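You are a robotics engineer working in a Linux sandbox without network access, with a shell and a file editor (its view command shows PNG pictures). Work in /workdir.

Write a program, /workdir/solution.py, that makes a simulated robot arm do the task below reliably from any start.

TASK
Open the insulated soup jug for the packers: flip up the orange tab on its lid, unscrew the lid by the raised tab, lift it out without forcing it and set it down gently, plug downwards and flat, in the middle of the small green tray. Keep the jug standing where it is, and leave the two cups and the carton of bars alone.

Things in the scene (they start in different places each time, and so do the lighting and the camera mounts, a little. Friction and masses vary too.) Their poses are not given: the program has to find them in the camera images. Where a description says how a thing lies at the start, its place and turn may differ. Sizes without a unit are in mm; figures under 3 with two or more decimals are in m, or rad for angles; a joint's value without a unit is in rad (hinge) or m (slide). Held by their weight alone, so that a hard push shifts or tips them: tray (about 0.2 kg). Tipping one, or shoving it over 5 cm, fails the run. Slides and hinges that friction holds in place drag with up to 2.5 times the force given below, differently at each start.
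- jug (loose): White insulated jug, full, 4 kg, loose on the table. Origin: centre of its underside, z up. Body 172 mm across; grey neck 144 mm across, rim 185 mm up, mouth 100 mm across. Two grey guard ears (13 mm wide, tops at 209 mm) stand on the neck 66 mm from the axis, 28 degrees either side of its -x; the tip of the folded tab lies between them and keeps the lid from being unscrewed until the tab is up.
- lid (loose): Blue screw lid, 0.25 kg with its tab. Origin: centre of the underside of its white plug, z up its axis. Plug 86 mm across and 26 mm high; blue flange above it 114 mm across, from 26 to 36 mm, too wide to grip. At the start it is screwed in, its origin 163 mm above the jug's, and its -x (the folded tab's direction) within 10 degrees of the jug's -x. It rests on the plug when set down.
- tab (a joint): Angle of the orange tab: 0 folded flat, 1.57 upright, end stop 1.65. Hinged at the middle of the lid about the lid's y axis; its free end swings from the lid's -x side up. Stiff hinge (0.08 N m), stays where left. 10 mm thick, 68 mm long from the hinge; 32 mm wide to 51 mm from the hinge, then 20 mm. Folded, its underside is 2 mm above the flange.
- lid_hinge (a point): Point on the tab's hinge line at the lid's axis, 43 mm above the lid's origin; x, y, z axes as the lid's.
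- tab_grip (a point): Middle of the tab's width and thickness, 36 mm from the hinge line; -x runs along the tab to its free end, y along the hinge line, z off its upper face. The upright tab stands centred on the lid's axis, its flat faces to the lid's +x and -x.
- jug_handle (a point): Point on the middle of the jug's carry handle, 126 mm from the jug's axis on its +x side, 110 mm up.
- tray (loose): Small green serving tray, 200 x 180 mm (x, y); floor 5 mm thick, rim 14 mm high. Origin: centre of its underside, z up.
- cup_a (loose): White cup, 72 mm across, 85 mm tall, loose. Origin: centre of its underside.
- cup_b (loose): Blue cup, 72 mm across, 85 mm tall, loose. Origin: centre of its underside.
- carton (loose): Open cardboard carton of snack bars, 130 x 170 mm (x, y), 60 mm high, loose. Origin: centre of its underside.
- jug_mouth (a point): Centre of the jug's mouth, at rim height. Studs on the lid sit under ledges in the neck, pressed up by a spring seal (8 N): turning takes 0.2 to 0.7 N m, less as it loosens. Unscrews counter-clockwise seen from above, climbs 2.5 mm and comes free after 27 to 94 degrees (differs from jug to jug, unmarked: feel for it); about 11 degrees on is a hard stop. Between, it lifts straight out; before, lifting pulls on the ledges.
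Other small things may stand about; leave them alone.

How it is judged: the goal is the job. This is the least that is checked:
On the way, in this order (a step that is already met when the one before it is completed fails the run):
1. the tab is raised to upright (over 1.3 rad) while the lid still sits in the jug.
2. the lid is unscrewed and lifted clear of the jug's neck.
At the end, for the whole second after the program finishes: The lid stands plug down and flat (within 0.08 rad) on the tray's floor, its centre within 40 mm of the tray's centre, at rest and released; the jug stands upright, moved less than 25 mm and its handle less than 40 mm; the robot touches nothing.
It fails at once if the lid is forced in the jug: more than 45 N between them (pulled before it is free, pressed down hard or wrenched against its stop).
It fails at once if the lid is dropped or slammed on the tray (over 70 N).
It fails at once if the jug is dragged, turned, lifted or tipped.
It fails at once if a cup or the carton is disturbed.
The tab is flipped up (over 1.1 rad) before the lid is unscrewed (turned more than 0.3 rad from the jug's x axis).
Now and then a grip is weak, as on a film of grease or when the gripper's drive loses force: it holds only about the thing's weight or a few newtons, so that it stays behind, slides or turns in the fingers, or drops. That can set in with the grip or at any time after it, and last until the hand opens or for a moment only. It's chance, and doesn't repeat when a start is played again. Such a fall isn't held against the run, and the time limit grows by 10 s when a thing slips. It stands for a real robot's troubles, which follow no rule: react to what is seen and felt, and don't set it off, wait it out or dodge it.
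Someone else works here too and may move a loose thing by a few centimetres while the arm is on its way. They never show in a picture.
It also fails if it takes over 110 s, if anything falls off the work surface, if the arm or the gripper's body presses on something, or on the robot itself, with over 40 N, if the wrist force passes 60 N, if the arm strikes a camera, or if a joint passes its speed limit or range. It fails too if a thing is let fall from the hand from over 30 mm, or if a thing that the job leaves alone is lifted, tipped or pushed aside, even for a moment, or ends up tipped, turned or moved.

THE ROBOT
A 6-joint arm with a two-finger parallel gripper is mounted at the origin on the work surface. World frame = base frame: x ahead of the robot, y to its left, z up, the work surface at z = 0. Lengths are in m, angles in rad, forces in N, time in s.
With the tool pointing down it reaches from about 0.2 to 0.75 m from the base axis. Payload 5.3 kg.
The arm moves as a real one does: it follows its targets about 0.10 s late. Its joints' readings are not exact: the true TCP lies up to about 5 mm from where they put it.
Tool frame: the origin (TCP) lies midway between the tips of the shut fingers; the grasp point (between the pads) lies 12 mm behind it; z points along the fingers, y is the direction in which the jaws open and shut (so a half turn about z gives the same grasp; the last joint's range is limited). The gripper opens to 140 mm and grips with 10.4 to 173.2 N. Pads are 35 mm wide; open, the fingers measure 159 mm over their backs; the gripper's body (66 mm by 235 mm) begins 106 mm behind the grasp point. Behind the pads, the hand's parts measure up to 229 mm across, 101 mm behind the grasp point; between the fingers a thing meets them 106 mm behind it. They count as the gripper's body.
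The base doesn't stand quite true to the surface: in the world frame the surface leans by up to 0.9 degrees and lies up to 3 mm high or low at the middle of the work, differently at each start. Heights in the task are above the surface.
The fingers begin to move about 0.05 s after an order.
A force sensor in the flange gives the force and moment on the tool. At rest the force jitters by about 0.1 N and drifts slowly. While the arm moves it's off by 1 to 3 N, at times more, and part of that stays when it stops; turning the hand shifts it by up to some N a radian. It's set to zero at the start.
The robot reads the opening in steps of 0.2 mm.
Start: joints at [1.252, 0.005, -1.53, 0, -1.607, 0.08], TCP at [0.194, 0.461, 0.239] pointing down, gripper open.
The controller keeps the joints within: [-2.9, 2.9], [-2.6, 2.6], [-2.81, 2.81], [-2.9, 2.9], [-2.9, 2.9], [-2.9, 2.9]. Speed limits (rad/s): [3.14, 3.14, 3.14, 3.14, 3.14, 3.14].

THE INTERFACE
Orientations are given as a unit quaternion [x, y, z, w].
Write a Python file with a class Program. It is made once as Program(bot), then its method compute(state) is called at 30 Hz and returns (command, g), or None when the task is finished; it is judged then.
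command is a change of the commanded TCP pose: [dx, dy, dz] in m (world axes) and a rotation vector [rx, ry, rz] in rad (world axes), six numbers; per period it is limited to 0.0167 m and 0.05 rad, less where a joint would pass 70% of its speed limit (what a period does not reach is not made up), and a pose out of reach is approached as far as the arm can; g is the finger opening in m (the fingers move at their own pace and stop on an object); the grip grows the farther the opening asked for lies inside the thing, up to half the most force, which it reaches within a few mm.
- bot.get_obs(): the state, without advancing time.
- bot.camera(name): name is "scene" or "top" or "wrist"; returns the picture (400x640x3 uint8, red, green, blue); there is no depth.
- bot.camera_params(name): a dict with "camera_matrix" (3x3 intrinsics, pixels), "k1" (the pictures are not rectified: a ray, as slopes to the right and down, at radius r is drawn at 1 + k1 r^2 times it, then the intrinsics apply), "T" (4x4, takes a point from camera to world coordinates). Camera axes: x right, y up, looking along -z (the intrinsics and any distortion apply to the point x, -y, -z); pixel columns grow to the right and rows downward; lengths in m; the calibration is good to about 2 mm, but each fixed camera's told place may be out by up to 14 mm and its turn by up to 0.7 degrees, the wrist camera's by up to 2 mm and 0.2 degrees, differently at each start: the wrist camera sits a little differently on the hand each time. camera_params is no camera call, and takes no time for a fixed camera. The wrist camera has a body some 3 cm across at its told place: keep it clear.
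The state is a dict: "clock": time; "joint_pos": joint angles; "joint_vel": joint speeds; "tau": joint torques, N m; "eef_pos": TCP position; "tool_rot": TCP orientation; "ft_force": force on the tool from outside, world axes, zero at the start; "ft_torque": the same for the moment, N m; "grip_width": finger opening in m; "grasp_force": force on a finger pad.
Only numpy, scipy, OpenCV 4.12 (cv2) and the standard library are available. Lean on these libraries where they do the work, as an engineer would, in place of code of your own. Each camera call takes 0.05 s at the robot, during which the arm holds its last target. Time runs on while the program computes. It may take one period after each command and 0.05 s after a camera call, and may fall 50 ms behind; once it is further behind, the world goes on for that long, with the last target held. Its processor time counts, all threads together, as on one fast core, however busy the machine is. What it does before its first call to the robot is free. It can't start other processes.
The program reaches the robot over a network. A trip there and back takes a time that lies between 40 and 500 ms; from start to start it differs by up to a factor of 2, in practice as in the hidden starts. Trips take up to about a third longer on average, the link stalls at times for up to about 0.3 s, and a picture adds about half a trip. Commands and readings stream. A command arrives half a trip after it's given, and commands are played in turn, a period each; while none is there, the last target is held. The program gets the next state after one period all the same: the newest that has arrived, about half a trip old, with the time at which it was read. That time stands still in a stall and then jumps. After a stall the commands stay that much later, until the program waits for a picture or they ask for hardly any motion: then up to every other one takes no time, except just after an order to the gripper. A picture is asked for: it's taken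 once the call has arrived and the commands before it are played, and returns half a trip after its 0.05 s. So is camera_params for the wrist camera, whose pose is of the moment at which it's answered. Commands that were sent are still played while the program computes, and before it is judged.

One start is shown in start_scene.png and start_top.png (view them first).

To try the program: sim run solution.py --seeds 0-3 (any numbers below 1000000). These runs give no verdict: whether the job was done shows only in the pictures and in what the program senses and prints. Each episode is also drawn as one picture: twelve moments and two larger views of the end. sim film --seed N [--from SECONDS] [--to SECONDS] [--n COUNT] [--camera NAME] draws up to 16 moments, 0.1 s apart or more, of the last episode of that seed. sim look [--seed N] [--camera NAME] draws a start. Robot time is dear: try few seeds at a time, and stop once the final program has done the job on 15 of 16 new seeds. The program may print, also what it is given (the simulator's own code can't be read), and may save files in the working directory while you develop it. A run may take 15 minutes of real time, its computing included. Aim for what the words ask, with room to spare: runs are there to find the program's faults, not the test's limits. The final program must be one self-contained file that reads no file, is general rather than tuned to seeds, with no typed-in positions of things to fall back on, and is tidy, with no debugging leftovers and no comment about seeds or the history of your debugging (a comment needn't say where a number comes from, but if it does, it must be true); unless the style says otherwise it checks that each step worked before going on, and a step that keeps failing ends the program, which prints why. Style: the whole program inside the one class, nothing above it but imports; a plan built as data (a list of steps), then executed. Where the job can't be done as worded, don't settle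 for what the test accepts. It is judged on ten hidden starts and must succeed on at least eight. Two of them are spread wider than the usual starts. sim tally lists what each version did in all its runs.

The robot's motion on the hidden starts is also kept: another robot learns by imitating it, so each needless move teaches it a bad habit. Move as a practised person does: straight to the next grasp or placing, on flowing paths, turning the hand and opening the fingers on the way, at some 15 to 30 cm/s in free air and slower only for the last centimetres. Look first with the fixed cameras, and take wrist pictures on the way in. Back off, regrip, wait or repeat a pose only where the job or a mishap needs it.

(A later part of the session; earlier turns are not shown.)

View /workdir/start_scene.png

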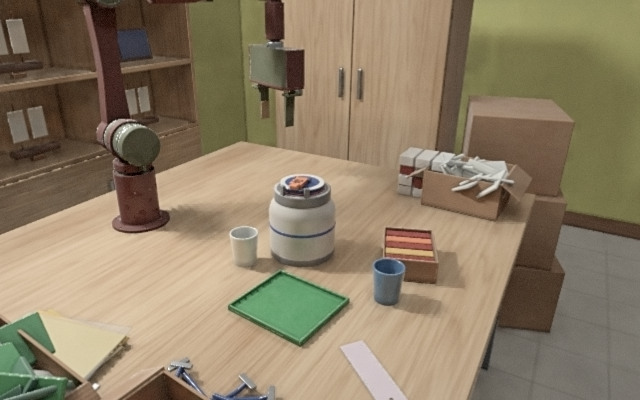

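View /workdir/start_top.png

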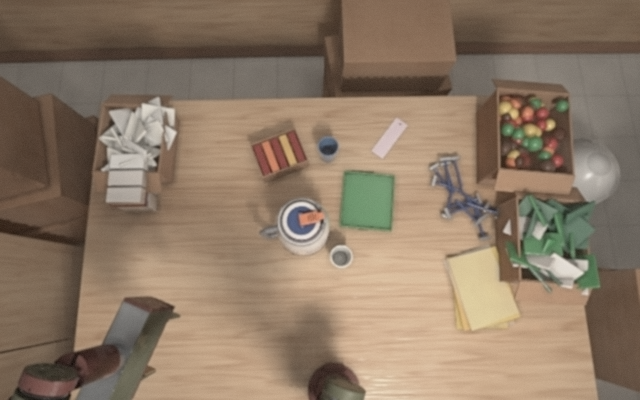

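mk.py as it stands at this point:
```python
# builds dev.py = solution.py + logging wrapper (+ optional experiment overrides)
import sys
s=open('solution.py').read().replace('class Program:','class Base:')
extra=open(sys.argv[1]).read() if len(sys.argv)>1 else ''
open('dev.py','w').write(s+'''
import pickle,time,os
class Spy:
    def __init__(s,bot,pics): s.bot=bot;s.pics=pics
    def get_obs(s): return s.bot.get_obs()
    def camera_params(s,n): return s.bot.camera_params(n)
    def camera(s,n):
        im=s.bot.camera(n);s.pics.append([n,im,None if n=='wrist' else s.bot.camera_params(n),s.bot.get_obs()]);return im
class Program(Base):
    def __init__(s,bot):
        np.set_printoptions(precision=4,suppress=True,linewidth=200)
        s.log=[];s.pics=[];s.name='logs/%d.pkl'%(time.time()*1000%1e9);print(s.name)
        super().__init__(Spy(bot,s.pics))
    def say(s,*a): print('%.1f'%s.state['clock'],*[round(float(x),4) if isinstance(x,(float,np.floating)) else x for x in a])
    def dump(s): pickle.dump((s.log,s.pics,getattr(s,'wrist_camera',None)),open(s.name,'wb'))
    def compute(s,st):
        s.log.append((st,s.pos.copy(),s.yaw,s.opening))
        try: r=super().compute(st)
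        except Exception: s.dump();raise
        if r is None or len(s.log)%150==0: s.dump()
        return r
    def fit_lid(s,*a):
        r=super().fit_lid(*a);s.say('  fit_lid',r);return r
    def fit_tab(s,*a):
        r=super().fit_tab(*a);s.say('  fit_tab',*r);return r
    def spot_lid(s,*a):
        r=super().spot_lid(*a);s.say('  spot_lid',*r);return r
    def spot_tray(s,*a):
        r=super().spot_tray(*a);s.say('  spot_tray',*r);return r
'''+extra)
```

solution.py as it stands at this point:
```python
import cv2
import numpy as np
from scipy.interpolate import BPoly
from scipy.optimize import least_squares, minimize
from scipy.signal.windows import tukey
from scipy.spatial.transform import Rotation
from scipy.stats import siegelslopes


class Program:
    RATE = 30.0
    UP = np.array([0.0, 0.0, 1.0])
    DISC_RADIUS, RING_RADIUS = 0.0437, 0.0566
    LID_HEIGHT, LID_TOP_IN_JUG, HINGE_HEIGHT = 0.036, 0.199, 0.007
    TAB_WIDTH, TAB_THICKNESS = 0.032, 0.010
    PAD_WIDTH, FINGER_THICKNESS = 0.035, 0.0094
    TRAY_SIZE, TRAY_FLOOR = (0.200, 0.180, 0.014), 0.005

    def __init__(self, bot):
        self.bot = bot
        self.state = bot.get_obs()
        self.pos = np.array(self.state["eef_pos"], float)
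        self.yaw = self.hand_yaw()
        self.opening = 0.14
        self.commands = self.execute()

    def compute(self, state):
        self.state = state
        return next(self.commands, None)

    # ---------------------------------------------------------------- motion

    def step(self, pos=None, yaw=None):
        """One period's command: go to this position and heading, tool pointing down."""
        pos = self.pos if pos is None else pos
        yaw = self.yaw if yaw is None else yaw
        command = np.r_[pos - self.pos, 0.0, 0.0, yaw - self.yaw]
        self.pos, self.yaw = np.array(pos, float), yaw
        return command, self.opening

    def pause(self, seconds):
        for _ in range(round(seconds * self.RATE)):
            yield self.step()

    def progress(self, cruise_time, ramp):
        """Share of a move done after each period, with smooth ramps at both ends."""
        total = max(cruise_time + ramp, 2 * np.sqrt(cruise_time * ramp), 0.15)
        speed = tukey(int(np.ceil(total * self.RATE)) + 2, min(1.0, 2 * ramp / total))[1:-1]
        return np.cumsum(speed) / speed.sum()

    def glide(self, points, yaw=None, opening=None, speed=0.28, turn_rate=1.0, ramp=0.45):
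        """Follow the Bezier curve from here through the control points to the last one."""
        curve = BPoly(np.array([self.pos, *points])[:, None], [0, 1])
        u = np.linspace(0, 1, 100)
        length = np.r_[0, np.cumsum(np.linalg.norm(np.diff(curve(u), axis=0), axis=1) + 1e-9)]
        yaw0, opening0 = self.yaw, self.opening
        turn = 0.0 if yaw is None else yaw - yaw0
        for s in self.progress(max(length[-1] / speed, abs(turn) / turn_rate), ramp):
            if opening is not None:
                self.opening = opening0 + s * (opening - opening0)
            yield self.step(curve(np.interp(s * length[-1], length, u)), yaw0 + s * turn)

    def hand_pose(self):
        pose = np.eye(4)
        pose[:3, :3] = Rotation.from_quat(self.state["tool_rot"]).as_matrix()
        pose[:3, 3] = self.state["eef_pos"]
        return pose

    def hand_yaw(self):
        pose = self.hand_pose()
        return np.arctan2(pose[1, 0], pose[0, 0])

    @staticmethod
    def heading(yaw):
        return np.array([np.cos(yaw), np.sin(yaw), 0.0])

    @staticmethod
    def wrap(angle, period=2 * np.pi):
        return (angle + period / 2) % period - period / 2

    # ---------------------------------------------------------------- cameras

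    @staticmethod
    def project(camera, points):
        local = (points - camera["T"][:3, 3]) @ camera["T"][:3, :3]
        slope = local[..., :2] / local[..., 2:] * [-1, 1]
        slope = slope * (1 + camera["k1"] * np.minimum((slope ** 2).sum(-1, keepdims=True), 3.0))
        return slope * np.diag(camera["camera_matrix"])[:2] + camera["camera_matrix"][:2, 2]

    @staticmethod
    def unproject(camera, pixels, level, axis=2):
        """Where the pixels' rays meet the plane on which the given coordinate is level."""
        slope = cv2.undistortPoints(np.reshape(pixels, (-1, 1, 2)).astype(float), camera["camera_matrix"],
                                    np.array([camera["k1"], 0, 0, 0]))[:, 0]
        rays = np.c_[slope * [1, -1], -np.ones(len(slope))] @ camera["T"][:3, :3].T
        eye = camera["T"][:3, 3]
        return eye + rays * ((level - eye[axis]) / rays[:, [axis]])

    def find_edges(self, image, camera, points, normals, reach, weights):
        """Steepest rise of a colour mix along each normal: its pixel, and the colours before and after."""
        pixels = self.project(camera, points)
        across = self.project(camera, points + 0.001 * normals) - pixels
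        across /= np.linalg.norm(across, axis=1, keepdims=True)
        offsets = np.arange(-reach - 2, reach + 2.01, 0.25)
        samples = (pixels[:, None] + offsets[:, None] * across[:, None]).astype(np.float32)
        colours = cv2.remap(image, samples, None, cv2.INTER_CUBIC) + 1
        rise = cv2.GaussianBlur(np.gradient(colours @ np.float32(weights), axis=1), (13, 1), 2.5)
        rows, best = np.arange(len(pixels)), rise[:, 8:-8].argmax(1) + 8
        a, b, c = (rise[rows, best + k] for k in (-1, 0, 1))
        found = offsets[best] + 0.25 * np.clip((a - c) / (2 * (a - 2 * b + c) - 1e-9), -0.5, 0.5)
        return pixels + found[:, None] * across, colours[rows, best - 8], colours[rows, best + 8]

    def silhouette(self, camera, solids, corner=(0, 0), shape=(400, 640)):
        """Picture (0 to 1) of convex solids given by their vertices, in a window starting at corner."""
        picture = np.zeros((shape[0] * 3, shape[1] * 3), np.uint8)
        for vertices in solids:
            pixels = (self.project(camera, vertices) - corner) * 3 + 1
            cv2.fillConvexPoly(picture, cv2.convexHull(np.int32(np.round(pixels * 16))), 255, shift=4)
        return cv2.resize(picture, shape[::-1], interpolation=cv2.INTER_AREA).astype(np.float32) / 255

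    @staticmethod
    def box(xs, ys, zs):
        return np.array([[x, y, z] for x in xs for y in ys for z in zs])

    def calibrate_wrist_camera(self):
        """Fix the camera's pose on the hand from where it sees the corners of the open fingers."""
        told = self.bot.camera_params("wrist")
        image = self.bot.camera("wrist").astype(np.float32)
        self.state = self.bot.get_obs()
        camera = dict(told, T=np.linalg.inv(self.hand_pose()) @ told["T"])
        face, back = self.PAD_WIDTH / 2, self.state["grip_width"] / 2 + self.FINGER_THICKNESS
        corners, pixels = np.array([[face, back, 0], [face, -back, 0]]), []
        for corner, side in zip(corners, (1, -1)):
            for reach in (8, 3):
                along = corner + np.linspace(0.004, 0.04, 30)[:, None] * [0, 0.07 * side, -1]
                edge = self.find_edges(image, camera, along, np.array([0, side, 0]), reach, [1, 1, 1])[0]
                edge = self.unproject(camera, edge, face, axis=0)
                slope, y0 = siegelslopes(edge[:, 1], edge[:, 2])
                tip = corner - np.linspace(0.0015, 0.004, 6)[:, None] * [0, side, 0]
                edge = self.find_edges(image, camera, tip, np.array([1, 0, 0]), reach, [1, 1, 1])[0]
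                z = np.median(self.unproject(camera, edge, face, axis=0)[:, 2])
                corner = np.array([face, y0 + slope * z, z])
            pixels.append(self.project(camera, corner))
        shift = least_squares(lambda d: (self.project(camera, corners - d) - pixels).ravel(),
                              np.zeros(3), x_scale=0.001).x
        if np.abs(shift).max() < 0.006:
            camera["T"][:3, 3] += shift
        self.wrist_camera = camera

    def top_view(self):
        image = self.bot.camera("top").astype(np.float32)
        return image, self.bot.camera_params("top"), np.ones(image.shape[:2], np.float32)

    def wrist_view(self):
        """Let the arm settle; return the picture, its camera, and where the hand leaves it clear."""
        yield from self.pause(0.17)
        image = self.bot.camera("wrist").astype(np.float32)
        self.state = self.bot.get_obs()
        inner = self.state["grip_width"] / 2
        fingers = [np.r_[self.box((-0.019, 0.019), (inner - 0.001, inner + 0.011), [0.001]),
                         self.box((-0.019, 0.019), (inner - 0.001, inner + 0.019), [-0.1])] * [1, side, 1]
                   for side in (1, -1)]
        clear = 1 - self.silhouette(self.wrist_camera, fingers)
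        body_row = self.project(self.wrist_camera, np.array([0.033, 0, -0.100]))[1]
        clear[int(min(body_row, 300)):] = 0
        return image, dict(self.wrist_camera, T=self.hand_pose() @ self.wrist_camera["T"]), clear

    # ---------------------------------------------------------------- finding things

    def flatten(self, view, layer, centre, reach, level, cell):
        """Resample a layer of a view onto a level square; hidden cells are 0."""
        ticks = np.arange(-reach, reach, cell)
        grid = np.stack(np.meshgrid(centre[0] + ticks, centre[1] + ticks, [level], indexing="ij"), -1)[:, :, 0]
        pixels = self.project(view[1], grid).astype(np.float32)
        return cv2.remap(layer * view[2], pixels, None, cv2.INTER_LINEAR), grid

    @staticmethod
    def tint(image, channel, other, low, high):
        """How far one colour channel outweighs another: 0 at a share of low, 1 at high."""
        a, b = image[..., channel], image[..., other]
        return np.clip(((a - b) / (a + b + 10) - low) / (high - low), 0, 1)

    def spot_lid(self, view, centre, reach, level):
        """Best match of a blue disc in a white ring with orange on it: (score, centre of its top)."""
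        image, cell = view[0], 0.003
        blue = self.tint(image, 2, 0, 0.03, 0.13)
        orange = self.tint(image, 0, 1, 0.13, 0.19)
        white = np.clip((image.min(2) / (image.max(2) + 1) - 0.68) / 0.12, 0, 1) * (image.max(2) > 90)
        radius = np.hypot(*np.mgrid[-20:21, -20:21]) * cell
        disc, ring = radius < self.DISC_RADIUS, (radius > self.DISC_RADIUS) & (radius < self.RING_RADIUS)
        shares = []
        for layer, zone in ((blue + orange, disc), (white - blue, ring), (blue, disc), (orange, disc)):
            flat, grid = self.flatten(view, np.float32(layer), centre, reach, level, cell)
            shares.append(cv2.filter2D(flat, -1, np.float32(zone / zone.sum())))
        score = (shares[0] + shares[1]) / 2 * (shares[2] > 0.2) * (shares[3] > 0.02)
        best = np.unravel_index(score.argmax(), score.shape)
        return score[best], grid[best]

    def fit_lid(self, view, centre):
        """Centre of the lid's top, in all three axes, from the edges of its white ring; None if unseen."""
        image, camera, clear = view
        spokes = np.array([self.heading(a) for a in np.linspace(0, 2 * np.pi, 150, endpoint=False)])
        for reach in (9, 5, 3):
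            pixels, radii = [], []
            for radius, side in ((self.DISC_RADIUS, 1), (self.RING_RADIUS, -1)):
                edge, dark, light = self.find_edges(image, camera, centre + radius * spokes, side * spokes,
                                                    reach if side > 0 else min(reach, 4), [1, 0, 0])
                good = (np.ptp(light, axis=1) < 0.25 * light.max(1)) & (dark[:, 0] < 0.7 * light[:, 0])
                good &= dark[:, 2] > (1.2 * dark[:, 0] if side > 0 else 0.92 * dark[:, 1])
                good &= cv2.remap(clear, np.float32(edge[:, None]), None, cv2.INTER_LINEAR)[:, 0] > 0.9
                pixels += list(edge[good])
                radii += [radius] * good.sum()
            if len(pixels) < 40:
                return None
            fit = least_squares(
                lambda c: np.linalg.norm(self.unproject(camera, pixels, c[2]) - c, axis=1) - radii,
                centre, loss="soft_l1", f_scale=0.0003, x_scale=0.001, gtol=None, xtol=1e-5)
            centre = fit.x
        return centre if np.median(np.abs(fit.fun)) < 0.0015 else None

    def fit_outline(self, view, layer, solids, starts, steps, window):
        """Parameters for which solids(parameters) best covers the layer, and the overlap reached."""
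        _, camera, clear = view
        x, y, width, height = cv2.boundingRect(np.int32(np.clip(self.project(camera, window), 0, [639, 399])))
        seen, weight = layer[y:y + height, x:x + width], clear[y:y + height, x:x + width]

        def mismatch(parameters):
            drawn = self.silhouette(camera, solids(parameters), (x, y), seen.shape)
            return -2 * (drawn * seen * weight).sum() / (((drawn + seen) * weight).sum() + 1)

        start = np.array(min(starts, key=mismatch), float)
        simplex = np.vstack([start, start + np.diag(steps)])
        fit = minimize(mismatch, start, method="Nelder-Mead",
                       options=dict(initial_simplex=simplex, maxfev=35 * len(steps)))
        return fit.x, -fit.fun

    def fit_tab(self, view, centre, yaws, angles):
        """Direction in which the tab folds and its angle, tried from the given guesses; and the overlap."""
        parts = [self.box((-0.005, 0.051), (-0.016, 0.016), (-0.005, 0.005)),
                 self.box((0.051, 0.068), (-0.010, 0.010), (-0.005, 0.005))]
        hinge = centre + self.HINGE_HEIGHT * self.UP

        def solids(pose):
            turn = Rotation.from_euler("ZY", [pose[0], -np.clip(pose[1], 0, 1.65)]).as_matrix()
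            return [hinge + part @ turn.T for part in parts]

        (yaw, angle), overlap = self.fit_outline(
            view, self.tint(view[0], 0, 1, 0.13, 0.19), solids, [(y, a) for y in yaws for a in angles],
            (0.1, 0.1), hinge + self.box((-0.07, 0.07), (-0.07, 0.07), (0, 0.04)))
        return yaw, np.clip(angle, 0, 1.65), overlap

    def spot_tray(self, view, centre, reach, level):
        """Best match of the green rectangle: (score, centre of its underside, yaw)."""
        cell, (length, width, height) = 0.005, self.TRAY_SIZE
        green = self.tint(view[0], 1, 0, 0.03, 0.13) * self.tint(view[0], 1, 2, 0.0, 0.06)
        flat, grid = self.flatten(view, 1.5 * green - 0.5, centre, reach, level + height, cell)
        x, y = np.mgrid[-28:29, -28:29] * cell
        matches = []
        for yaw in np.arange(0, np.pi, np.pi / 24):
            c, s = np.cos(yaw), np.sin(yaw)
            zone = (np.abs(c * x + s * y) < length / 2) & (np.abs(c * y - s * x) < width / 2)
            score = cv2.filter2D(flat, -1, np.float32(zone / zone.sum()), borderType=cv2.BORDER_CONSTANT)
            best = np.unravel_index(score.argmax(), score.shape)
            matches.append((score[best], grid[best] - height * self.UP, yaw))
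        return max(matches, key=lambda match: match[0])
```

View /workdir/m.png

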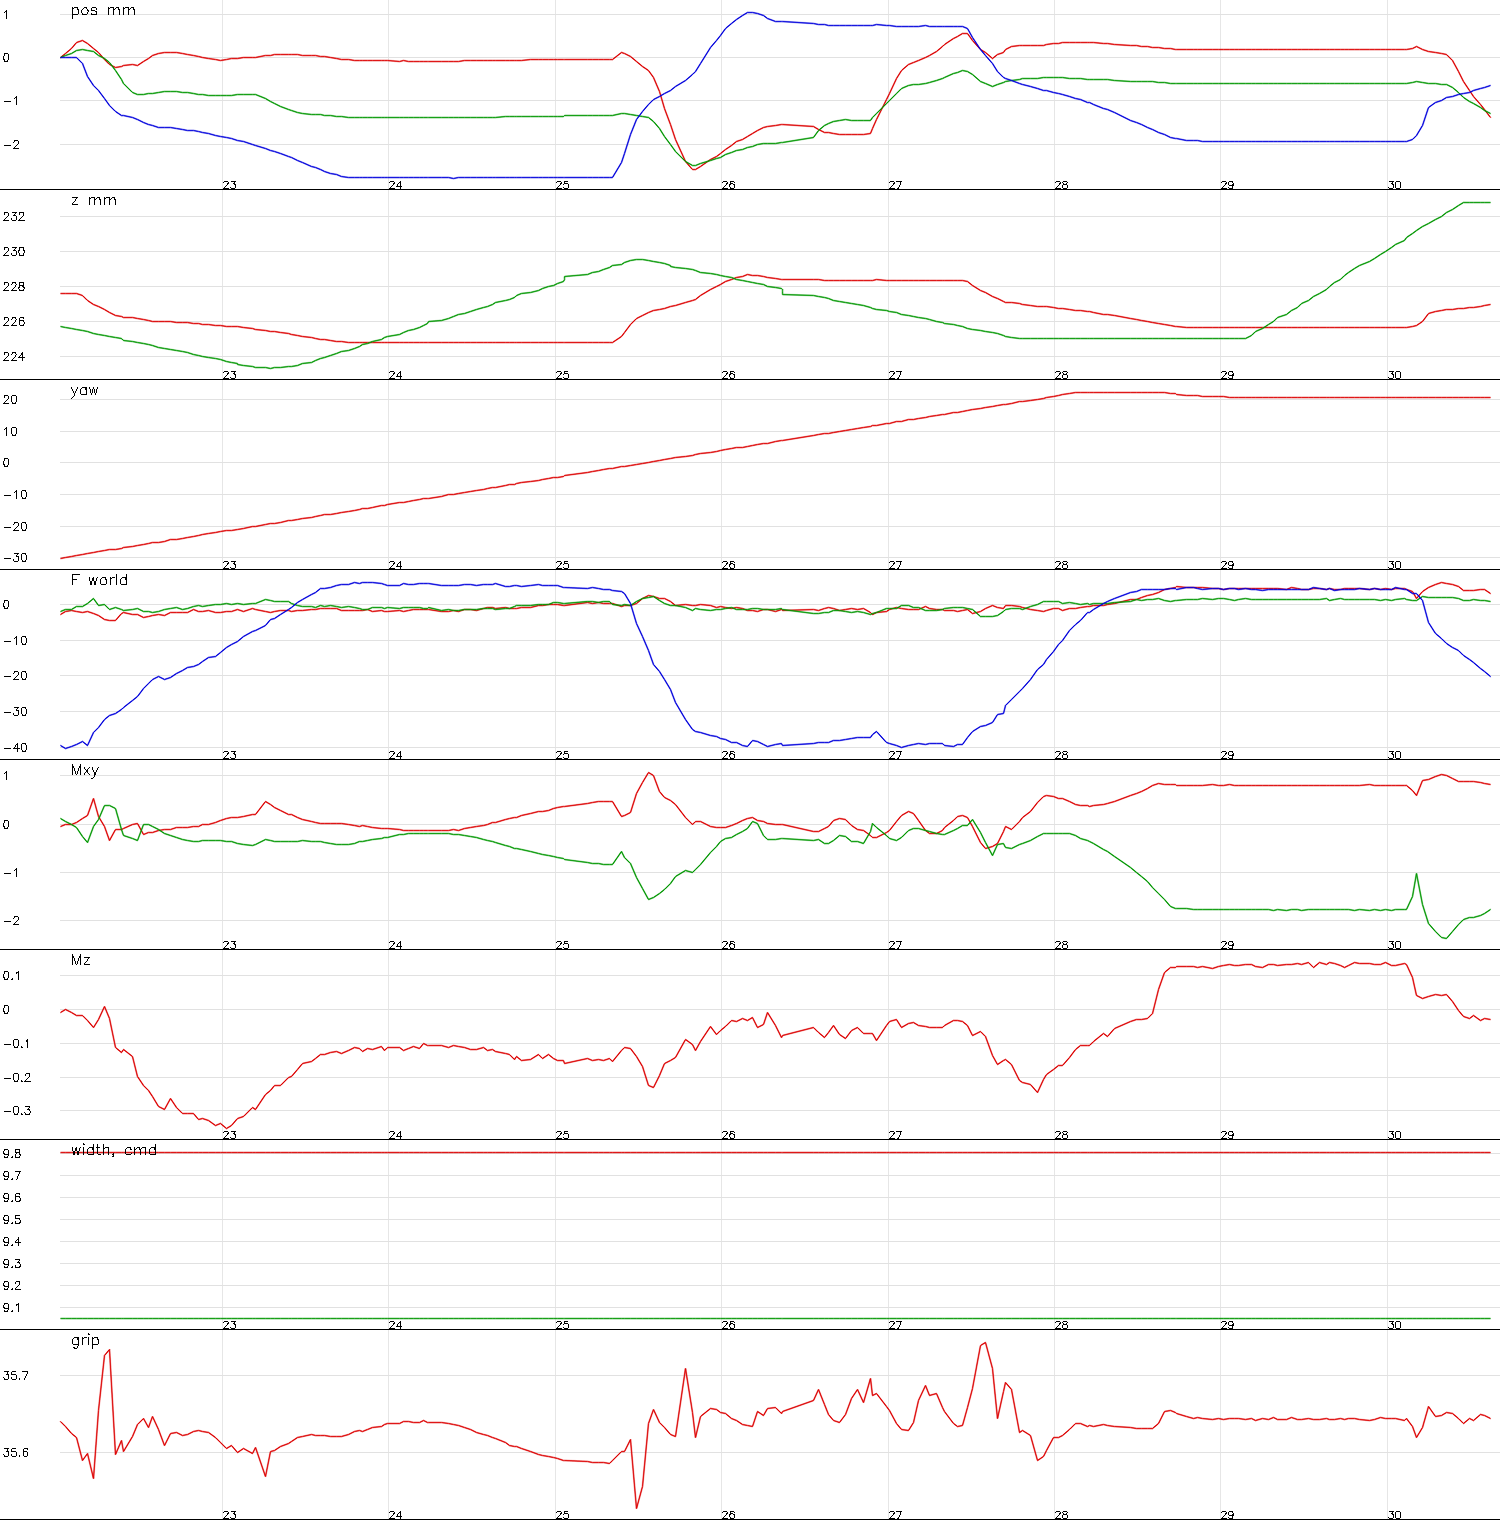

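```bash
cd /workdir; python3 - <<'E'
s=open('solution.py').read()
a=s.index("class Program:");b=s.index("    # ---------------------------------------------------------------- motion")
head='''class Program:
    """Flip up the jug's tab, unscrew the lid by it and stand the lid on the tray.

    The job is the list of steps in make_plan. A step is a generator of commands that returns
    nothing if it worked and the reason if it didn't. The hand points straight down throughout.
    """

    RATE = 30.0
    UP = np.array([0.0, 0.0, 1.0])
    MAX_FAILURES = 4

    # Sizes in m. The lid's place is the centre of its top face, where a white ring frames a blue disc.
    DISC_RADIUS, RING_RADIUS = 0.0437, 0.0566
    LID_HEIGHT, LID_TOP_IN_JUG, HINGE_HEIGHT = 0.036, 0.199, 0.007
    TAB_WIDTH, TAB_THICKNESS = 0.032, 0.010
    JUG_RADIUS, JUG_HEIGHT = 0.086, 0.209
    TRAY_SIZE, TRAY_FLOOR = (0.200, 0.180, 0.014), 0.005
    PAD_WIDTH, FINGER_THICKNESS, BODY_HALF_SIZE = 0.035, 0.0094, (0.033, 0.118)
    WORK_CENTRE, WORK_REACH = (0.45, 0.0), 0.55

    PINCH_RADIUS = 0.032        # from the hinge, between its lugs and the jug's ears
    GRIP_HEIGHT = 0.025         # of the fingertips over the lid, on the upright tab
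    GRIP_STIFFNESS = 40e3       # N per m that the opening asked for lies inside the tab
    FIRM_GRIP, LIGHT_GRIP = 34.0, 9.0
    SURE_TURN, FULL_TURN = np.radians(28), np.radians(120)      # the stop lies between these

    def __init__(self, bot):
        self.bot = bot
        self.state = bot.get_obs()
        self.pos, self.yaw, self.opening = np.array(self.state["eef_pos"], float), self.hand_yaw(), 0.14
        self.wrist_camera = None
        self.lid = self.jug = self.tray = self.tray_yaw = None
        self.tab_yaw, self.tab_angle = None, 0.0
        self.in_jug, self.unscrewed, self.turned = True, False, 0.0
        self.hang = self.free_load = None       # from the TCP to the held lid; force and moment with empty hand
        self.commands = self.execute(self.make_plan())

    def compute(self, state):
        self.state = state
        return next(self.commands, None)

    # ---------------------------------------------------------------- the plan

    def make_plan(self):
        """Rows of: name, action, when it is needed, the step to go back to if it fails."""
        def always():
            return True

        return [
            ("survey", self.survey, always, "survey"),
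            ("find the lid", self.find_lid, always, "find the lid"),
            ("pinch the tab", self.pinch_tab, lambda: self.tab_angle < 1.0 or not self.in_jug, "find the lid"),
            ("flip the tab", self.flip_tab, lambda: self.tab_angle < 1.0 and self.in_jug, "find the lid"),
            ("grip the raised tab", self.grip_raised_tab, lambda: self.in_jug, "find the lid"),
            ("unscrew", self.unscrew, lambda: not self.unscrewed, "find the lid"),
            ("lift", self.lift, always, "find the lid"),
            ("carry", self.carry, always, "find the lid"),
            ("set down", self.set_down, always, "find the lid"),
            ("let go", self.let_go, always, "find the lid"),
        ]

    def execute(self, plan):
        names = [row[0] for row in plan]
        index, failures = 0, dict.fromkeys(names, 0)
        while index < len(plan):
            name, action, needed, fallback = plan[index]
            trouble = (yield from action()) if needed() else None
            if trouble is None:
                index += 1
                continue
            failures[name] += 1
            print(f"{self.state['clock']:.1f} s, {name}: {trouble}")
            if failures[name] >= self.MAX_FAILURES:
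                print(f"Giving up: '{name}' failed {failures[name]} times.")
                return
            index = names.index(fallback)
        print("The lid stands on the tray.")

    # ---------------------------------------------------------------- the steps

    def survey(self):
        """Find lid, tab and tray roughly from above."""
        if self.wrist_camera is None:
            self.calibrate_wrist_camera()
        view = self.top_view()
        lid_score, self.lid = self.spot_lid(view, self.WORK_CENTRE, self.WORK_REACH, [self.LID_TOP_IN_JUG])
        tray_score, self.tray, self.tray_yaw = self.spot_tray(view, self.WORK_CENTRE, self.WORK_REACH, 0.0)
        if lid_score < 0.4 or tray_score < 0.4:
            yield from self.pause(0.2)
            return "the top camera doesn't show both the lid and the tray"
        self.tab_yaw = self.fit_tab(view, self.lid, np.arange(0, 2 * np.pi, 0.3), [0.0])[0]

    def find_lid(self):
        """Come in over the lid and measure it with the wrist camera, wherever it has ended up."""
        first = self.jug is None
        if first:
            yaw = self.choose_yaw(self.tab_yaw, self.lid, spare=np.pi / 2)
            yield from self.glide([self.lid + 0.09 * self.UP], yaw, opening=0.06)
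            levels, yaws, angles = [self.LID_TOP_IN_JUG], [self.tab_yaw], [0.0]
        else:
            yield from self.withdraw()
            levels = [self.jug[2], self.tray[2] + self.LID_HEIGHT]
            yaws, angles = np.arange(0, 2 * np.pi, 0.3), [0.0, 0.5, 1.0, 1.3, 1.57]
        view = yield from self.wrist_view()
        score, lid = self.spot_lid(view, self.pos, 0.25, levels)
        if score < 0.35:
            score, lid = self.spot_lid(self.top_view(), self.WORK_CENTRE, self.WORK_REACH, levels)
            if score < 0.35:
                lid = self.pos + 0.08 * self.heading(self.yaw + np.pi) if not first else self.lid
        if score < 0.35 or np.linalg.norm((lid - self.pos)[:2]) > 0.07:
            yield from self.glide([np.r_[lid[:2], self.pos[2]]])
            view = yield from self.wrist_view()
            score, lid = self.spot_lid(view, self.pos, 0.25, levels)
        lid = self.fit_lid(view, lid) if score >= 0.35 else None
        if lid is None:
            return "no lid lying top up is in sight"
        yaw, angle, overlap = self.fit_tab(view, lid, yaws, angles)
        if overlap < 0.6:
            return "the tab can't be made out"
        self.lid, self.tab_yaw, self.tab_angle = lid, yaw, angle
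        if first:
            self.jug = lid
            self.tray[2] = lid[2] - self.LID_TOP_IN_JUG
        self.in_jug = not self.unscrewed or (np.linalg.norm((lid - self.jug)[:2]) < 0.015
                                             and abs(lid[2] - self.jug[2]) < 0.012)

    def pinch_tab(self):
        """Take the tab by its edges, with a last look just above it."""
        def grasp():
            rise = np.sin(self.tab_angle)
            return (self.lid + self.PINCH_RADIUS * np.cos(self.tab_angle) * self.heading(self.tab_yaw)
                    + (0.003 + (self.GRIP_HEIGHT - 0.003) * rise) * self.UP)

        if self.in_jug:
            yaw, width = self.choose_yaw(self.tab_yaw, self.lid, spare=np.pi / 2), self.TAB_WIDTH
        else:
            grips = [(0.0, self.TAB_WIDTH)] + [(np.pi / 2, self.TAB_THICKNESS)] * int(self.tab_angle > 1.2)
            yaw, width = max(((self.choose_yaw(self.tab_yaw + turn, grasp()), width) for turn, width in grips),
                             key=lambda grip: min(self.jug_clearance(grasp(), grip[0]), 0.03))
            if self.jug_clearance(grasp(), yaw) < 0.005:
                return "the lid lies too close to the jug for the hand"
        to_hand = yaw - self.tab_yaw
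        above = grasp() + (0.027 + 0.035 * np.sin(self.tab_angle)) * self.UP
        way = [above] if self.in_jug else [np.r_[above[:2], self.pos[2]]] * 2 + [above]
        yield from self.glide(way, yaw, opening=0.046 if self.in_jug else 0.06, ramp=0.3)
        if not (yield from self.measure_lid_again()):
            return "the lid is no longer under the hand"
        self.free_load = self.load()
        descent = self.glide([grasp() + 0.015 * self.UP, grasp()], yaw + self.wrap(self.tab_yaw + to_hand - yaw),
                             speed=0.08, ramp=0.25)
        if (yield from self.until(descent, lambda: self.felt()[2] > 9)):
            return "the fingers ran into something"
        return (yield from self.close_on(width, 20.0 if self.in_jug else self.FIRM_GRIP))

    def flip_tab(self):
        """Swing the tab up on an arc; it pivots between the pads about their outer edge."""
        start, outward, radius, sweep = self.pos, self.heading(self.tab_yaw), 0.042, 1.4
        held_to = start[2]

        def swing():
            for angle in sweep * self.progress(0.9, 0.3):
                yield self.step(start + radius * ((np.cos(angle) - 1) * outward + np.sin(angle) * self.UP))
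            yield from self.pause(0.1)

        def overloaded():
            nonlocal held_to
            if self.state["grasp_force"] > 1.5:
                held_to = max(held_to, self.state["eef_pos"][2])
            return np.linalg.norm(self.felt()[:3]) > 28

        if (yield from self.until(swing(), overloaded)):
            return "the tab resists too much"
        self.opening = 0.09
        yield from self.until(self.pause(1.0), lambda: overloaded() or self.state["grip_width"] > 0.036)
        if held_to < start[2] + 0.9 * radius * np.sin(sweep):
            return "the tab slipped from the fingers"
        self.tab_angle = 1.3

    def grip_raised_tab(self):
        """Close on the tab's flat faces, over the lid's axis; that also sets the tab fully upright."""
        yaw = self.choose_yaw(self.tab_yaw + np.pi / 2, self.lid, room=max(self.FULL_TURN - self.turned, 0.3))
        grasp = self.lid + self.GRIP_HEIGHT * self.UP
        way = [np.r_[grasp[:2], self.pos[2]], grasp]
        yield from self.glide(way, yaw, opening=0.09, speed=0.15, turn_rate=1.4, ramp=0.3)
        if not (yield from self.measure_lid_again()):
            return "the lid is no longer under the hand"
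        if self.tab_angle < 0.9:
            return "the tab isn't up"
        self.jug = np.r_[self.lid[:2], self.jug[2]]
        self.free_load = self.load()
        return (yield from self.close_on(self.TAB_THICKNESS, self.FIRM_GRIP,
                                         np.r_[self.lid[:2], self.pos[2]]))

    def unscrew(self):
        """Turn until the stop is felt, then come back to the middle of the free stretch before it.

        The lid is held a little down against its seal, so that the studs don't rub on the ledges and
        the torque stays level. Where the stop may come, the command never gets far ahead of the
        hand's last known heading, which bounds the push on the stop whatever the link's delay.
        """
        start, grip, history = self.yaw - self.turned, self.state["grasp_force"], []
        height, speed = self.pos[2] - 0.0012, 0.0
        creep, lead = np.radians(10), np.radians(3.4)
        while True:
            self.turned = self.yaw - start + self.wrap(self.hand_yaw() - self.yaw)
            torque = -self.felt()[5]
            if self.state["grasp_force"] < 0.3 * grip or self.state["grip_width"] > self.TAB_THICKNESS + 0.003:
                return "the tab turned in the fingers"
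            history.append((self.turned, torque))
            before = [t for a, t in history if max(history[0][0] + 0.03, self.turned - 0.15) < a < self.turned - 0.02]
            if torque > (np.median(before) + 0.15 if len(before) > 2 else 0.9):
                break
            if self.turned > self.FULL_TURN:
                return "no stop within the thread's length"
            ahead = self.yaw - start
            braking = np.sqrt(creep ** 2 + 2 * 1.5 * max(self.SURE_TURN - ahead, 0))
            speed = min(speed + 2.0 / self.RATE, 0.7, braking)
            limit = max(self.turned + lead, self.SURE_TURN + lead, ahead)
            yield self.step(np.r_[self.pos[:2], max(self.pos[2] - 0.0002, height)],
                            start + min(ahead + speed / self.RATE, limit))
        yield self.step(yaw=start + self.turned)
        self.turned -= np.radians(5)
        yield from self.glide([self.pos], start + self.turned, turn_rate=0.5, ramp=0.15)
        self.unscrewed = True

    def lift(self):
        """Lift straight up, at first with a grip so light that it would slide rather than force the lid."""
        start, firm = self.pos, self.opening
        self.hang = self.lid - start
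        top = np.r_[start[:2], self.jug[2] + 0.072 + self.GRIP_HEIGHT]
        if self.in_jug:
            self.opening += (self.state["grasp_force"] - self.LIGHT_GRIP) / self.GRIP_STIFFNESS
            yield from self.pause(0.1)
            while self.state["eef_pos"][2] < start[2] + 0.007 and self.pos[2] < start[2] + 0.025:
                if self.felt()[2] < -10:
                    self.unscrewed = False
                    return "the lid still hangs under the ledges"
                yield self.step(self.pos + 0.02 / self.RATE * self.UP)
            self.opening = firm
        rise = self.glide([top], speed=0.2, ramp=0.3)
        if (yield from self.until(rise, lambda: self.lost_grip() or self.felt()[2] < -15)):
            return "the lid didn't come along"
        view = yield from self.wrist_view()
        if not self.measure_hang(view):
            return "the lid slid in the fingers"

    def carry(self):
        """Bring the lid over the tray, clear of jug and cups, and measure the tray from there."""
        away = (self.tray - self.jug) * [1, 1, 0]
        underside = 0.12 if np.linalg.norm(away) > 0.27 else 0.19
        look = self.tray + (underside + self.LID_HEIGHT) * self.UP - self.hang
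        down = self.tray + (self.TRAY_FLOOR + self.LID_HEIGHT) * self.UP - self.hang
        yaw = self.yaw_clear_of_jug(down)
        self.hang = Rotation.from_euler("z", yaw - self.yaw).apply(self.hang)
        over = np.r_[look[:2], self.pos[2]]
        if (yield from self.until(self.glide([over, over, look], yaw), self.lost_grip)):
            return "the lid fell from the fingers"
        view = yield from self.wrist_view()
        if not self.measure_hang(view):
            return "the lid slid in the fingers"
        if not self.measure_tray(view, self.state["eef_pos"] + self.hang):
            return "the tray isn't in sight"

    def set_down(self):
        """Lower the lid to just over the tray's floor, then feel for the floor with a light grip."""
        yaw = self.yaw_clear_of_jug(self.tray + self.LID_HEIGHT * self.UP - self.hang)
        self.hang = Rotation.from_euler("z", yaw - self.yaw).apply(self.hang)
        self.lid = self.tray + (self.TRAY_FLOOR + self.LID_HEIGHT) * self.UP
        down = self.lid - self.hang
        self.free_load = self.load()
        light = self.opening + (self.state["grasp_force"] - self.LIGHT_GRIP) / self.GRIP_STIFFNESS
        way = [np.r_[down[:2], (self.pos[2] + down[2]) / 2 + 0.03], down + 0.006 * self.UP]
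        descent = self.glide(way, yaw, speed=0.2, ramp=0.4)
        if (yield from self.until(descent, lambda: self.lost_grip() or self.felt()[2] > 9)):
            return "the lid was lost or met something on the way down"
        self.opening = light
        while self.felt()[2] < 4.5:
            if self.pos[2] < down[2] - 0.012:
                return "no floor was felt"
            yield self.step(np.r_[self.pos[:2], max(self.pos[2] - 0.012 / self.RATE,
                                                    min(self.pos[2], self.state["eef_pos"][2] - 0.004))])
        yield self.step(np.r_[self.pos[:2], self.state["eef_pos"][2]])

    def let_go(self):
        """Open, rise clear of the tab, and see that the lid stands flat in the middle of the tray."""
        self.opening += 0.03
        yield from self.pause(0.2)
        yield from self.glide([self.lid + 0.11 * self.UP], opening=0.07, speed=0.2, ramp=0.3)
        view = yield from self.wrist_view()
        lid = self.fit_lid(view, self.spot_lid(view, self.lid, 0.12, [self.lid[2]])[1])
        if lid is None:
            return "the lid isn't standing where it was put"
        self.measure_tray(view, lid)
        error = lid - self.tray - (self.TRAY_FLOOR + self.LID_HEIGHT) * self.UP
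        if np.linalg.norm(error[:2]) > 0.02 or abs(error[2]) > 0.012:
            return "the lid isn't in the middle of the tray's floor"

    # ---------------------------------------------------------------- parts of steps

    def withdraw(self):
        """After a mishap: stop, let go, and rise to where the wrist camera sees past the jug."""
        yield self.step(self.pos + np.clip(self.state["eef_pos"] - self.pos, 0, 0.01) * self.UP)
        if self.opening < 0.09:
            self.opening = max(self.opening, self.state["grip_width"]) + 0.02
            yield from self.pause(0.3)
        yield from self.glide([np.r_[self.pos[:2], self.jug[2] + 0.1]], opening=0.09, speed=0.2, ramp=0.3)

    def measure_lid_again(self):
        """Refine lid and tab from close by; whether they were seen near where they were expected."""
        view = yield from self.wrist_view()
        lid = self.fit_lid(view, self.spot_lid(view, self.lid, 0.1, [self.lid[2]])[1])
        if lid is None or np.linalg.norm(lid - self.lid) > 0.015:
            return False
        yaw, angle, overlap = self.fit_tab(view, lid, [self.tab_yaw], [0.0, 0.5, 1.0, 1.3, self.tab_angle])
        self.lid, self.tab_yaw, self.tab_angle = lid, yaw, angle
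        return overlap > 0.6

    def measure_hang(self, view):
        """Update where the lid hangs from the hand; whether it is still well up between the pads."""
        tcp = self.state["eef_pos"]
        lid = self.fit_lid(view, tcp + self.hang)
        if lid is None or np.linalg.norm(lid - tcp - self.hang) > 0.015:
            return False
        self.hang = lid - tcp
        return True

    def measure_tray(self, view, lid):
        """Update the tray from a wrist view in which the lid and the jug may hide part of it."""
        image, camera, clear = view
        circle = np.array([self.heading(a) for a in np.linspace(0, 2 * np.pi, 24, endpoint=False)])
        jug, lid_radius = self.JUG_RADIUS * circle + self.jug, self.RING_RADIUS + 0.003
        solids = [np.r_[lid + lid_radius * circle, lid + lid_radius * circle - 0.03 * self.UP],
                  np.r_[jug, jug - self.LID_TOP_IN_JUG * self.UP]]
        solids = [solid for solid in solids if np.linalg.norm((solid.mean(0) - lid)[:2]) < 0.35]
        view = image, camera, clear * (1 - self.silhouette(camera, solids))
        score, tray, yaw = self.spot_tray(view, self.tray, 0.22, self.tray[2], self.tray_yaw)
        length, width, height = self.TRAY_SIZE
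        block = self.box((-length / 2, length / 2), (-width / 2, width / 2), (0, height))
        pose, overlap = self.fit_outline(
            view, self.green(image), lambda p: [p[:3] + Rotation.from_euler("z", p[3]).apply(block)],
            [(*tray, yaw)], (0.004, 0.004, 0.005, 0.05), tray + self.box((-0.14, 0.14), (-0.14, 0.14), [0]))
        if score < 0.1 or overlap < 0.8:
            return False
        pose[2] = np.clip(pose[2], self.tray[2] - 0.01, self.tray[2] + 0.01)
        self.tray, self.tray_yaw = pose[:3], pose[3]
        return True

    def close_on(self, width, force, pos=None):
        """Close quickly, then slowly onto the tab; the reason if that gives no proper grip."""
        start, begin, end = self.pos, self.opening, width - force / self.GRIP_STIFFNESS
        pos = start if pos is None else pos
        for left in np.linspace(1, 0, round(self.RATE * (0.35 + 7 * (begin - end))))[1:] ** 2.5:
            self.opening = end + left * (begin - end)
            yield self.step(pos + left * (start - pos))
        gripped = yield from self.until(self.pause(0.9), lambda: self.state["grasp_force"] > 0.55 * force
                                        and abs(self.state["grip_width"] - width) < 0.0008)
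        if not gripped and (self.state["grasp_force"] < 5 or abs(self.state["grip_width"] - width) > 0.002):
            return "the fingers have no grip on the tab"

    def lost_grip(self):
        return self.state["grasp_force"] < 1.0

    def load(self):
        return np.r_[self.state["ft_force"], self.state["ft_torque"]]

    def felt(self):
        return self.load() - self.free_load

    def jug_clearance(self, pos, yaw):
        """Gap between the jug and the gripper's body, were the hand at this pose."""
        if pos[2] + 0.1 > self.jug[2] + 0.02:
            return np.inf
        local = Rotation.from_euler("z", -yaw).apply(self.jug - pos)[:2]
        return np.linalg.norm(np.maximum(np.abs(local) - self.BODY_HALF_SIZE, 0)) - self.JUG_RADIUS

    @staticmethod
    def wrist_angle(pos, yaw):
        """Roughly the last joint's angle for a hand pose."""
        return np.arctan2(pos[1], pos[0]) + 0.08 - yaw

    def choose_yaw(self, yaw, pos, room=0.0, spare=0.0):
        """Of the half turns of yaw, the nearest that leaves the last joint room to turn on counter-clockwise.

        With spare, it must also be able to make that turn clockwise, or that turn and the whole thread
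        counter-clockwise.
        """
        def fits(option):
            angle = self.wrist_angle(pos, option)
            return (-2.7 + room < angle < 2.7) and (not spare or -2.7 + self.FULL_TURN < angle + spare < 2.7
                                                    or angle - spare > -2.7 + self.FULL_TURN)

        options = self.yaw + self.wrap(yaw - self.yaw, np.pi) + np.pi * np.arange(-2, 3)
        return min(options, key=lambda option: (not fits(option), abs(option - self.yaw)))

    def yaw_clear_of_jug(self, pos):
        """The heading nearest the present one at which the hand fits at pos."""
        options = [yaw for yaw in self.yaw + 0.1 * np.arange(-20, 21) if abs(self.wrist_angle(pos, yaw)) < 2.6]
        return min(options, key=lambda yaw: (-min(self.jug_clearance(pos, yaw), 0.045), abs(yaw - self.yaw)))

'''
s=s[:a]+head+s[b:]
s=s.replace('''    def progress(self''','''    @staticmethod
    def until(motion, happened):
        """Play a motion until something happens; whether it did."""
        for command in motion:
            yield command
            if happened():
                return True
        return False

    def progress(self''')
a=s.index("    def spot_lid(");b=s.index("    def fit_lid(")
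s=s[:a]+'''    def green(self, image):
        return self.tint(image, 1, 0, 0.0, 0.1) * self.tint(image, 1, 2, 0.0, 0.06)

    def orange(self, image):
        return self.tint(image, 0, 1, 0.13, 0.19)

    def spot_lid(self, view, centre, reach, levels):
        """Best match of a blue disc in a white ring with orange on it: (score, centre of its top)."""
        image, cell = view[0], 0.003
        blue, orange = self.tint(image, 2, 0, 0.03, 0.13), self.orange(image)
        red, green, blue_light = cv2.split(image)
        brightest, darkest = cv2.max(cv2.max(red, green), blue_light), cv2.min(cv2.min(red, green), blue_light)
        white = np.clip((darkest / (brightest + 1) - 0.68) / 0.12, 0, 1) * (brightest > 90)
        layers = np.dstack([blue + orange, white - blue, blue, orange])
        radius = np.hypot(*np.mgrid[-20:21, -20:21]) * cell
        disc, ring = radius < self.DISC_RADIUS, (radius > self.DISC_RADIUS) & (radius < self.RING_RADIUS)
        matches = []
        for level in levels:
            flat, grid = self.flatten(view, layers, centre, reach, level, cell)
            shares = [cv2.filter2D(layer, -1, np.float32(zone / zone.sum()))
                      for layer, zone in zip(cv2.split(flat), (disc, ring, disc, disc))]
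            score = (shares[0] + shares[1]) / 2 * (shares[2] > 0.15) * (shares[3] > 0.02)
            best = np.unravel_index(score.argmax(), score.shape)
            matches.append((score[best], grid[best]))
        return max(matches, key=lambda match: match[0])

'''+s[b:]
s=s.replace("return cv2.remap(layer * view[2], pixels, None, cv2.INTER_LINEAR), grid","return cv2.remap(np.atleast_3d(layer) * view[2][..., None], pixels, None, cv2.INTER_LINEAR), grid")
s=s.replace("view, self.tint(view[0], 0, 1, 0.13, 0.19), solids","view, self.orange(view[0]), solids")
s=s.replace("def spot_tray(self, view, centre, reach, level):","def spot_tray(self, view, centre, reach, level, near_yaw=None):")
s=s.replace("""        green = self.tint(view[0], 1, 0, 0.03, 0.13) * self.tint(view[0], 1, 2, 0.0, 0.06)
        flat, grid = self.flatten(view, 1.5 * green - 0.5,""","""        flat, grid = self.flatten(view, 1.5 * self.green(view[0]) - 0.5,""")
s=s.replace("for yaw in np.arange(0, np.pi, np.pi / 24):","for yaw in np.arange(0, np.pi, 0.13) if near_yaw is None else near_yaw + 0.07 * np.arange(-5, 6):")
open('solution.py','w').write(s)
m=open('mk.py').read()
m=m.replace("'''+extra)","""    def fit_outline(s,*a):
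        r=super().fit_outline(*a)
        if len(r[0])==4: s.say('  fit_tray',*r)
        return r
    def make_plan(s):
        def wrap(n,f):
            def g():
                r=yield from f()
                s.say('done',n,s.state['eef_pos'],s.pos,'F',s.state['ft_force'].round(1),'g',round(s.state['grasp_force'],1),'turned',round(np.degrees(s.turned),1));return r
            return g
        return [(n,wrap(n,f),a,b) for n,f,a,b in super().make_plan()]
'''+extra)""")
open('mk.py','w').write(m)
E
python3 mk.py; sim run dev.py --seeds 3;  python3 plot.py $(ls -t logs/*|head -1) 0 100
```

View /workdir/m.png

```text
seed 3: ran (14.86 s, 0.89 s of it while the program computed)
  peaks (forces smoothed over 0.04 s; joint_speed as a share of its limit): {'wrist_N': 3.52, 'joint_speed': 0.27}
  printed:
    logs/220816785.pkl
    0.4   spot_lid 0.7801 [ 0.548 -0.079  0.199]
    0.4   spot_tray 0.9616 [0.525 0.215 0.   ] 0.0
    0.4   fit_tab 1.6156 0.0 0.6784
    0.4 done survey [0.194  0.4605 0.238 ] [0.194  0.4605 0.238 ] F [-0.2  0.2 -0.1] g 0.0 turned 0.0
    4.3   spot_lid 0.8417 [ 0.547 -0.074  0.199]
    4.3   fit_lid [ 0.5453 -0.0744  0.1963]
    4.3   fit_tab 1.6235 0.2156 0.953
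    4.3 done find the lid [ 0.548  -0.0784  0.29  ] [ 0.548 -0.079  0.289] F [-1.2  0.5 -0.2] g 0.0 turned 0.0
    5.5   spot_lid 0.0 [ 0.4453 -0.1744  0.1963]
    5.5   fit_lid None
    5.5 done pinch the tab [ 0.5438 -0.0437  0.2387] [ 0.5437 -0.0432  0.2385] F [-0.2 -0.2 -0.4] g 0.0 turned 0.0
    5.5 s, pinch the tab: the lid is no longer under the hand
    6.9   spot_lid 0.7864 [ 0.5457 -0.0742  0.1963]
    6.9   fit_lid [ 0.5452 -0.0747  0.1956]
    6.9   fit_tab 1.6346 0.1273 0.9503
    6.9 done find the lid [ 0.5437 -0.0428  0.2969] [ 0.5437 -0.0432  0.2963] F [-0.9  0.2 -0.8] g 0.0 turned 0.0
    8.1   spot_lid 0.0 [ 0.4452 -0.1747  0.1956]
    8.1   fit_lid None
    8.1 done pinch the tab [ 0.5435 -0.0428  0.2332] [ 0.5432 -0.043   0.2328] F [-0.7 -0.4 -0.4] g 0.0 turned 0.0
    8.1 s, pinch the tab: the lid is no longer under the hand
    9.6   spot_lid 0.7895 [ 0.5452 -0.074   0.1963]
    9.6   fit_lid [ 0.5453 -0.0747  0.1956]
    9.6   fit_tab 1.6349 0.1506 0.9529
    9.6 done find the lid [ 0.5432 -0.0428  0.2969] [ 0.5432 -0.043   0.2963] F [-0.9 -0.1 -0.4] g 0.0 turned 0.0
    10.8   spot_lid -0.0 [ 0.4453 -0.1747  0.1956]
    10.8   fit_lid None
    10.8 done pinch the tab [ 0.5435 -0.0425  0.2345] [ 0.5433 -0.0431  0.2341] F [-0.7  0.1 -0.7] g 0.0 turned 0.0
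    10.8 s, pinch the tab: the lid is no longer under the hand
    12.3   spot_lid 0.7844 [ 0.5453 -0.0741  0.1963]
    12.3   fit_lid [ 0.5452 -0.0747  0.1956]
    12.3   fit_tab 1.6308 0.1281 0.9515
    12.3 done find the lid [ 0.5433 -0.0425  0.2969] [ 0.5433 -0.0431  0.2963] F [-0.5  0.1 -0.8] g 0.0 turned 0.0
    13.5   spot_lid 0.0 [ 0.4452 -0.1747  0.1956]
    13.5   fit_lid None
    13.5 done pinch the tab [ 0.5436 -0.0429  0.2334] [ 0.5433 -0.043   0.2329] F [-0.4  0.1 -0.8] g 0.0 turned 0.0
    13.5 s, pinch the tab: the lid is no longer under the hand
    Giving up: 'pinch the tab' failed 4 times.
seed 3 drawn, picture: /workdir/pics/film_6_3.png
1 run
```

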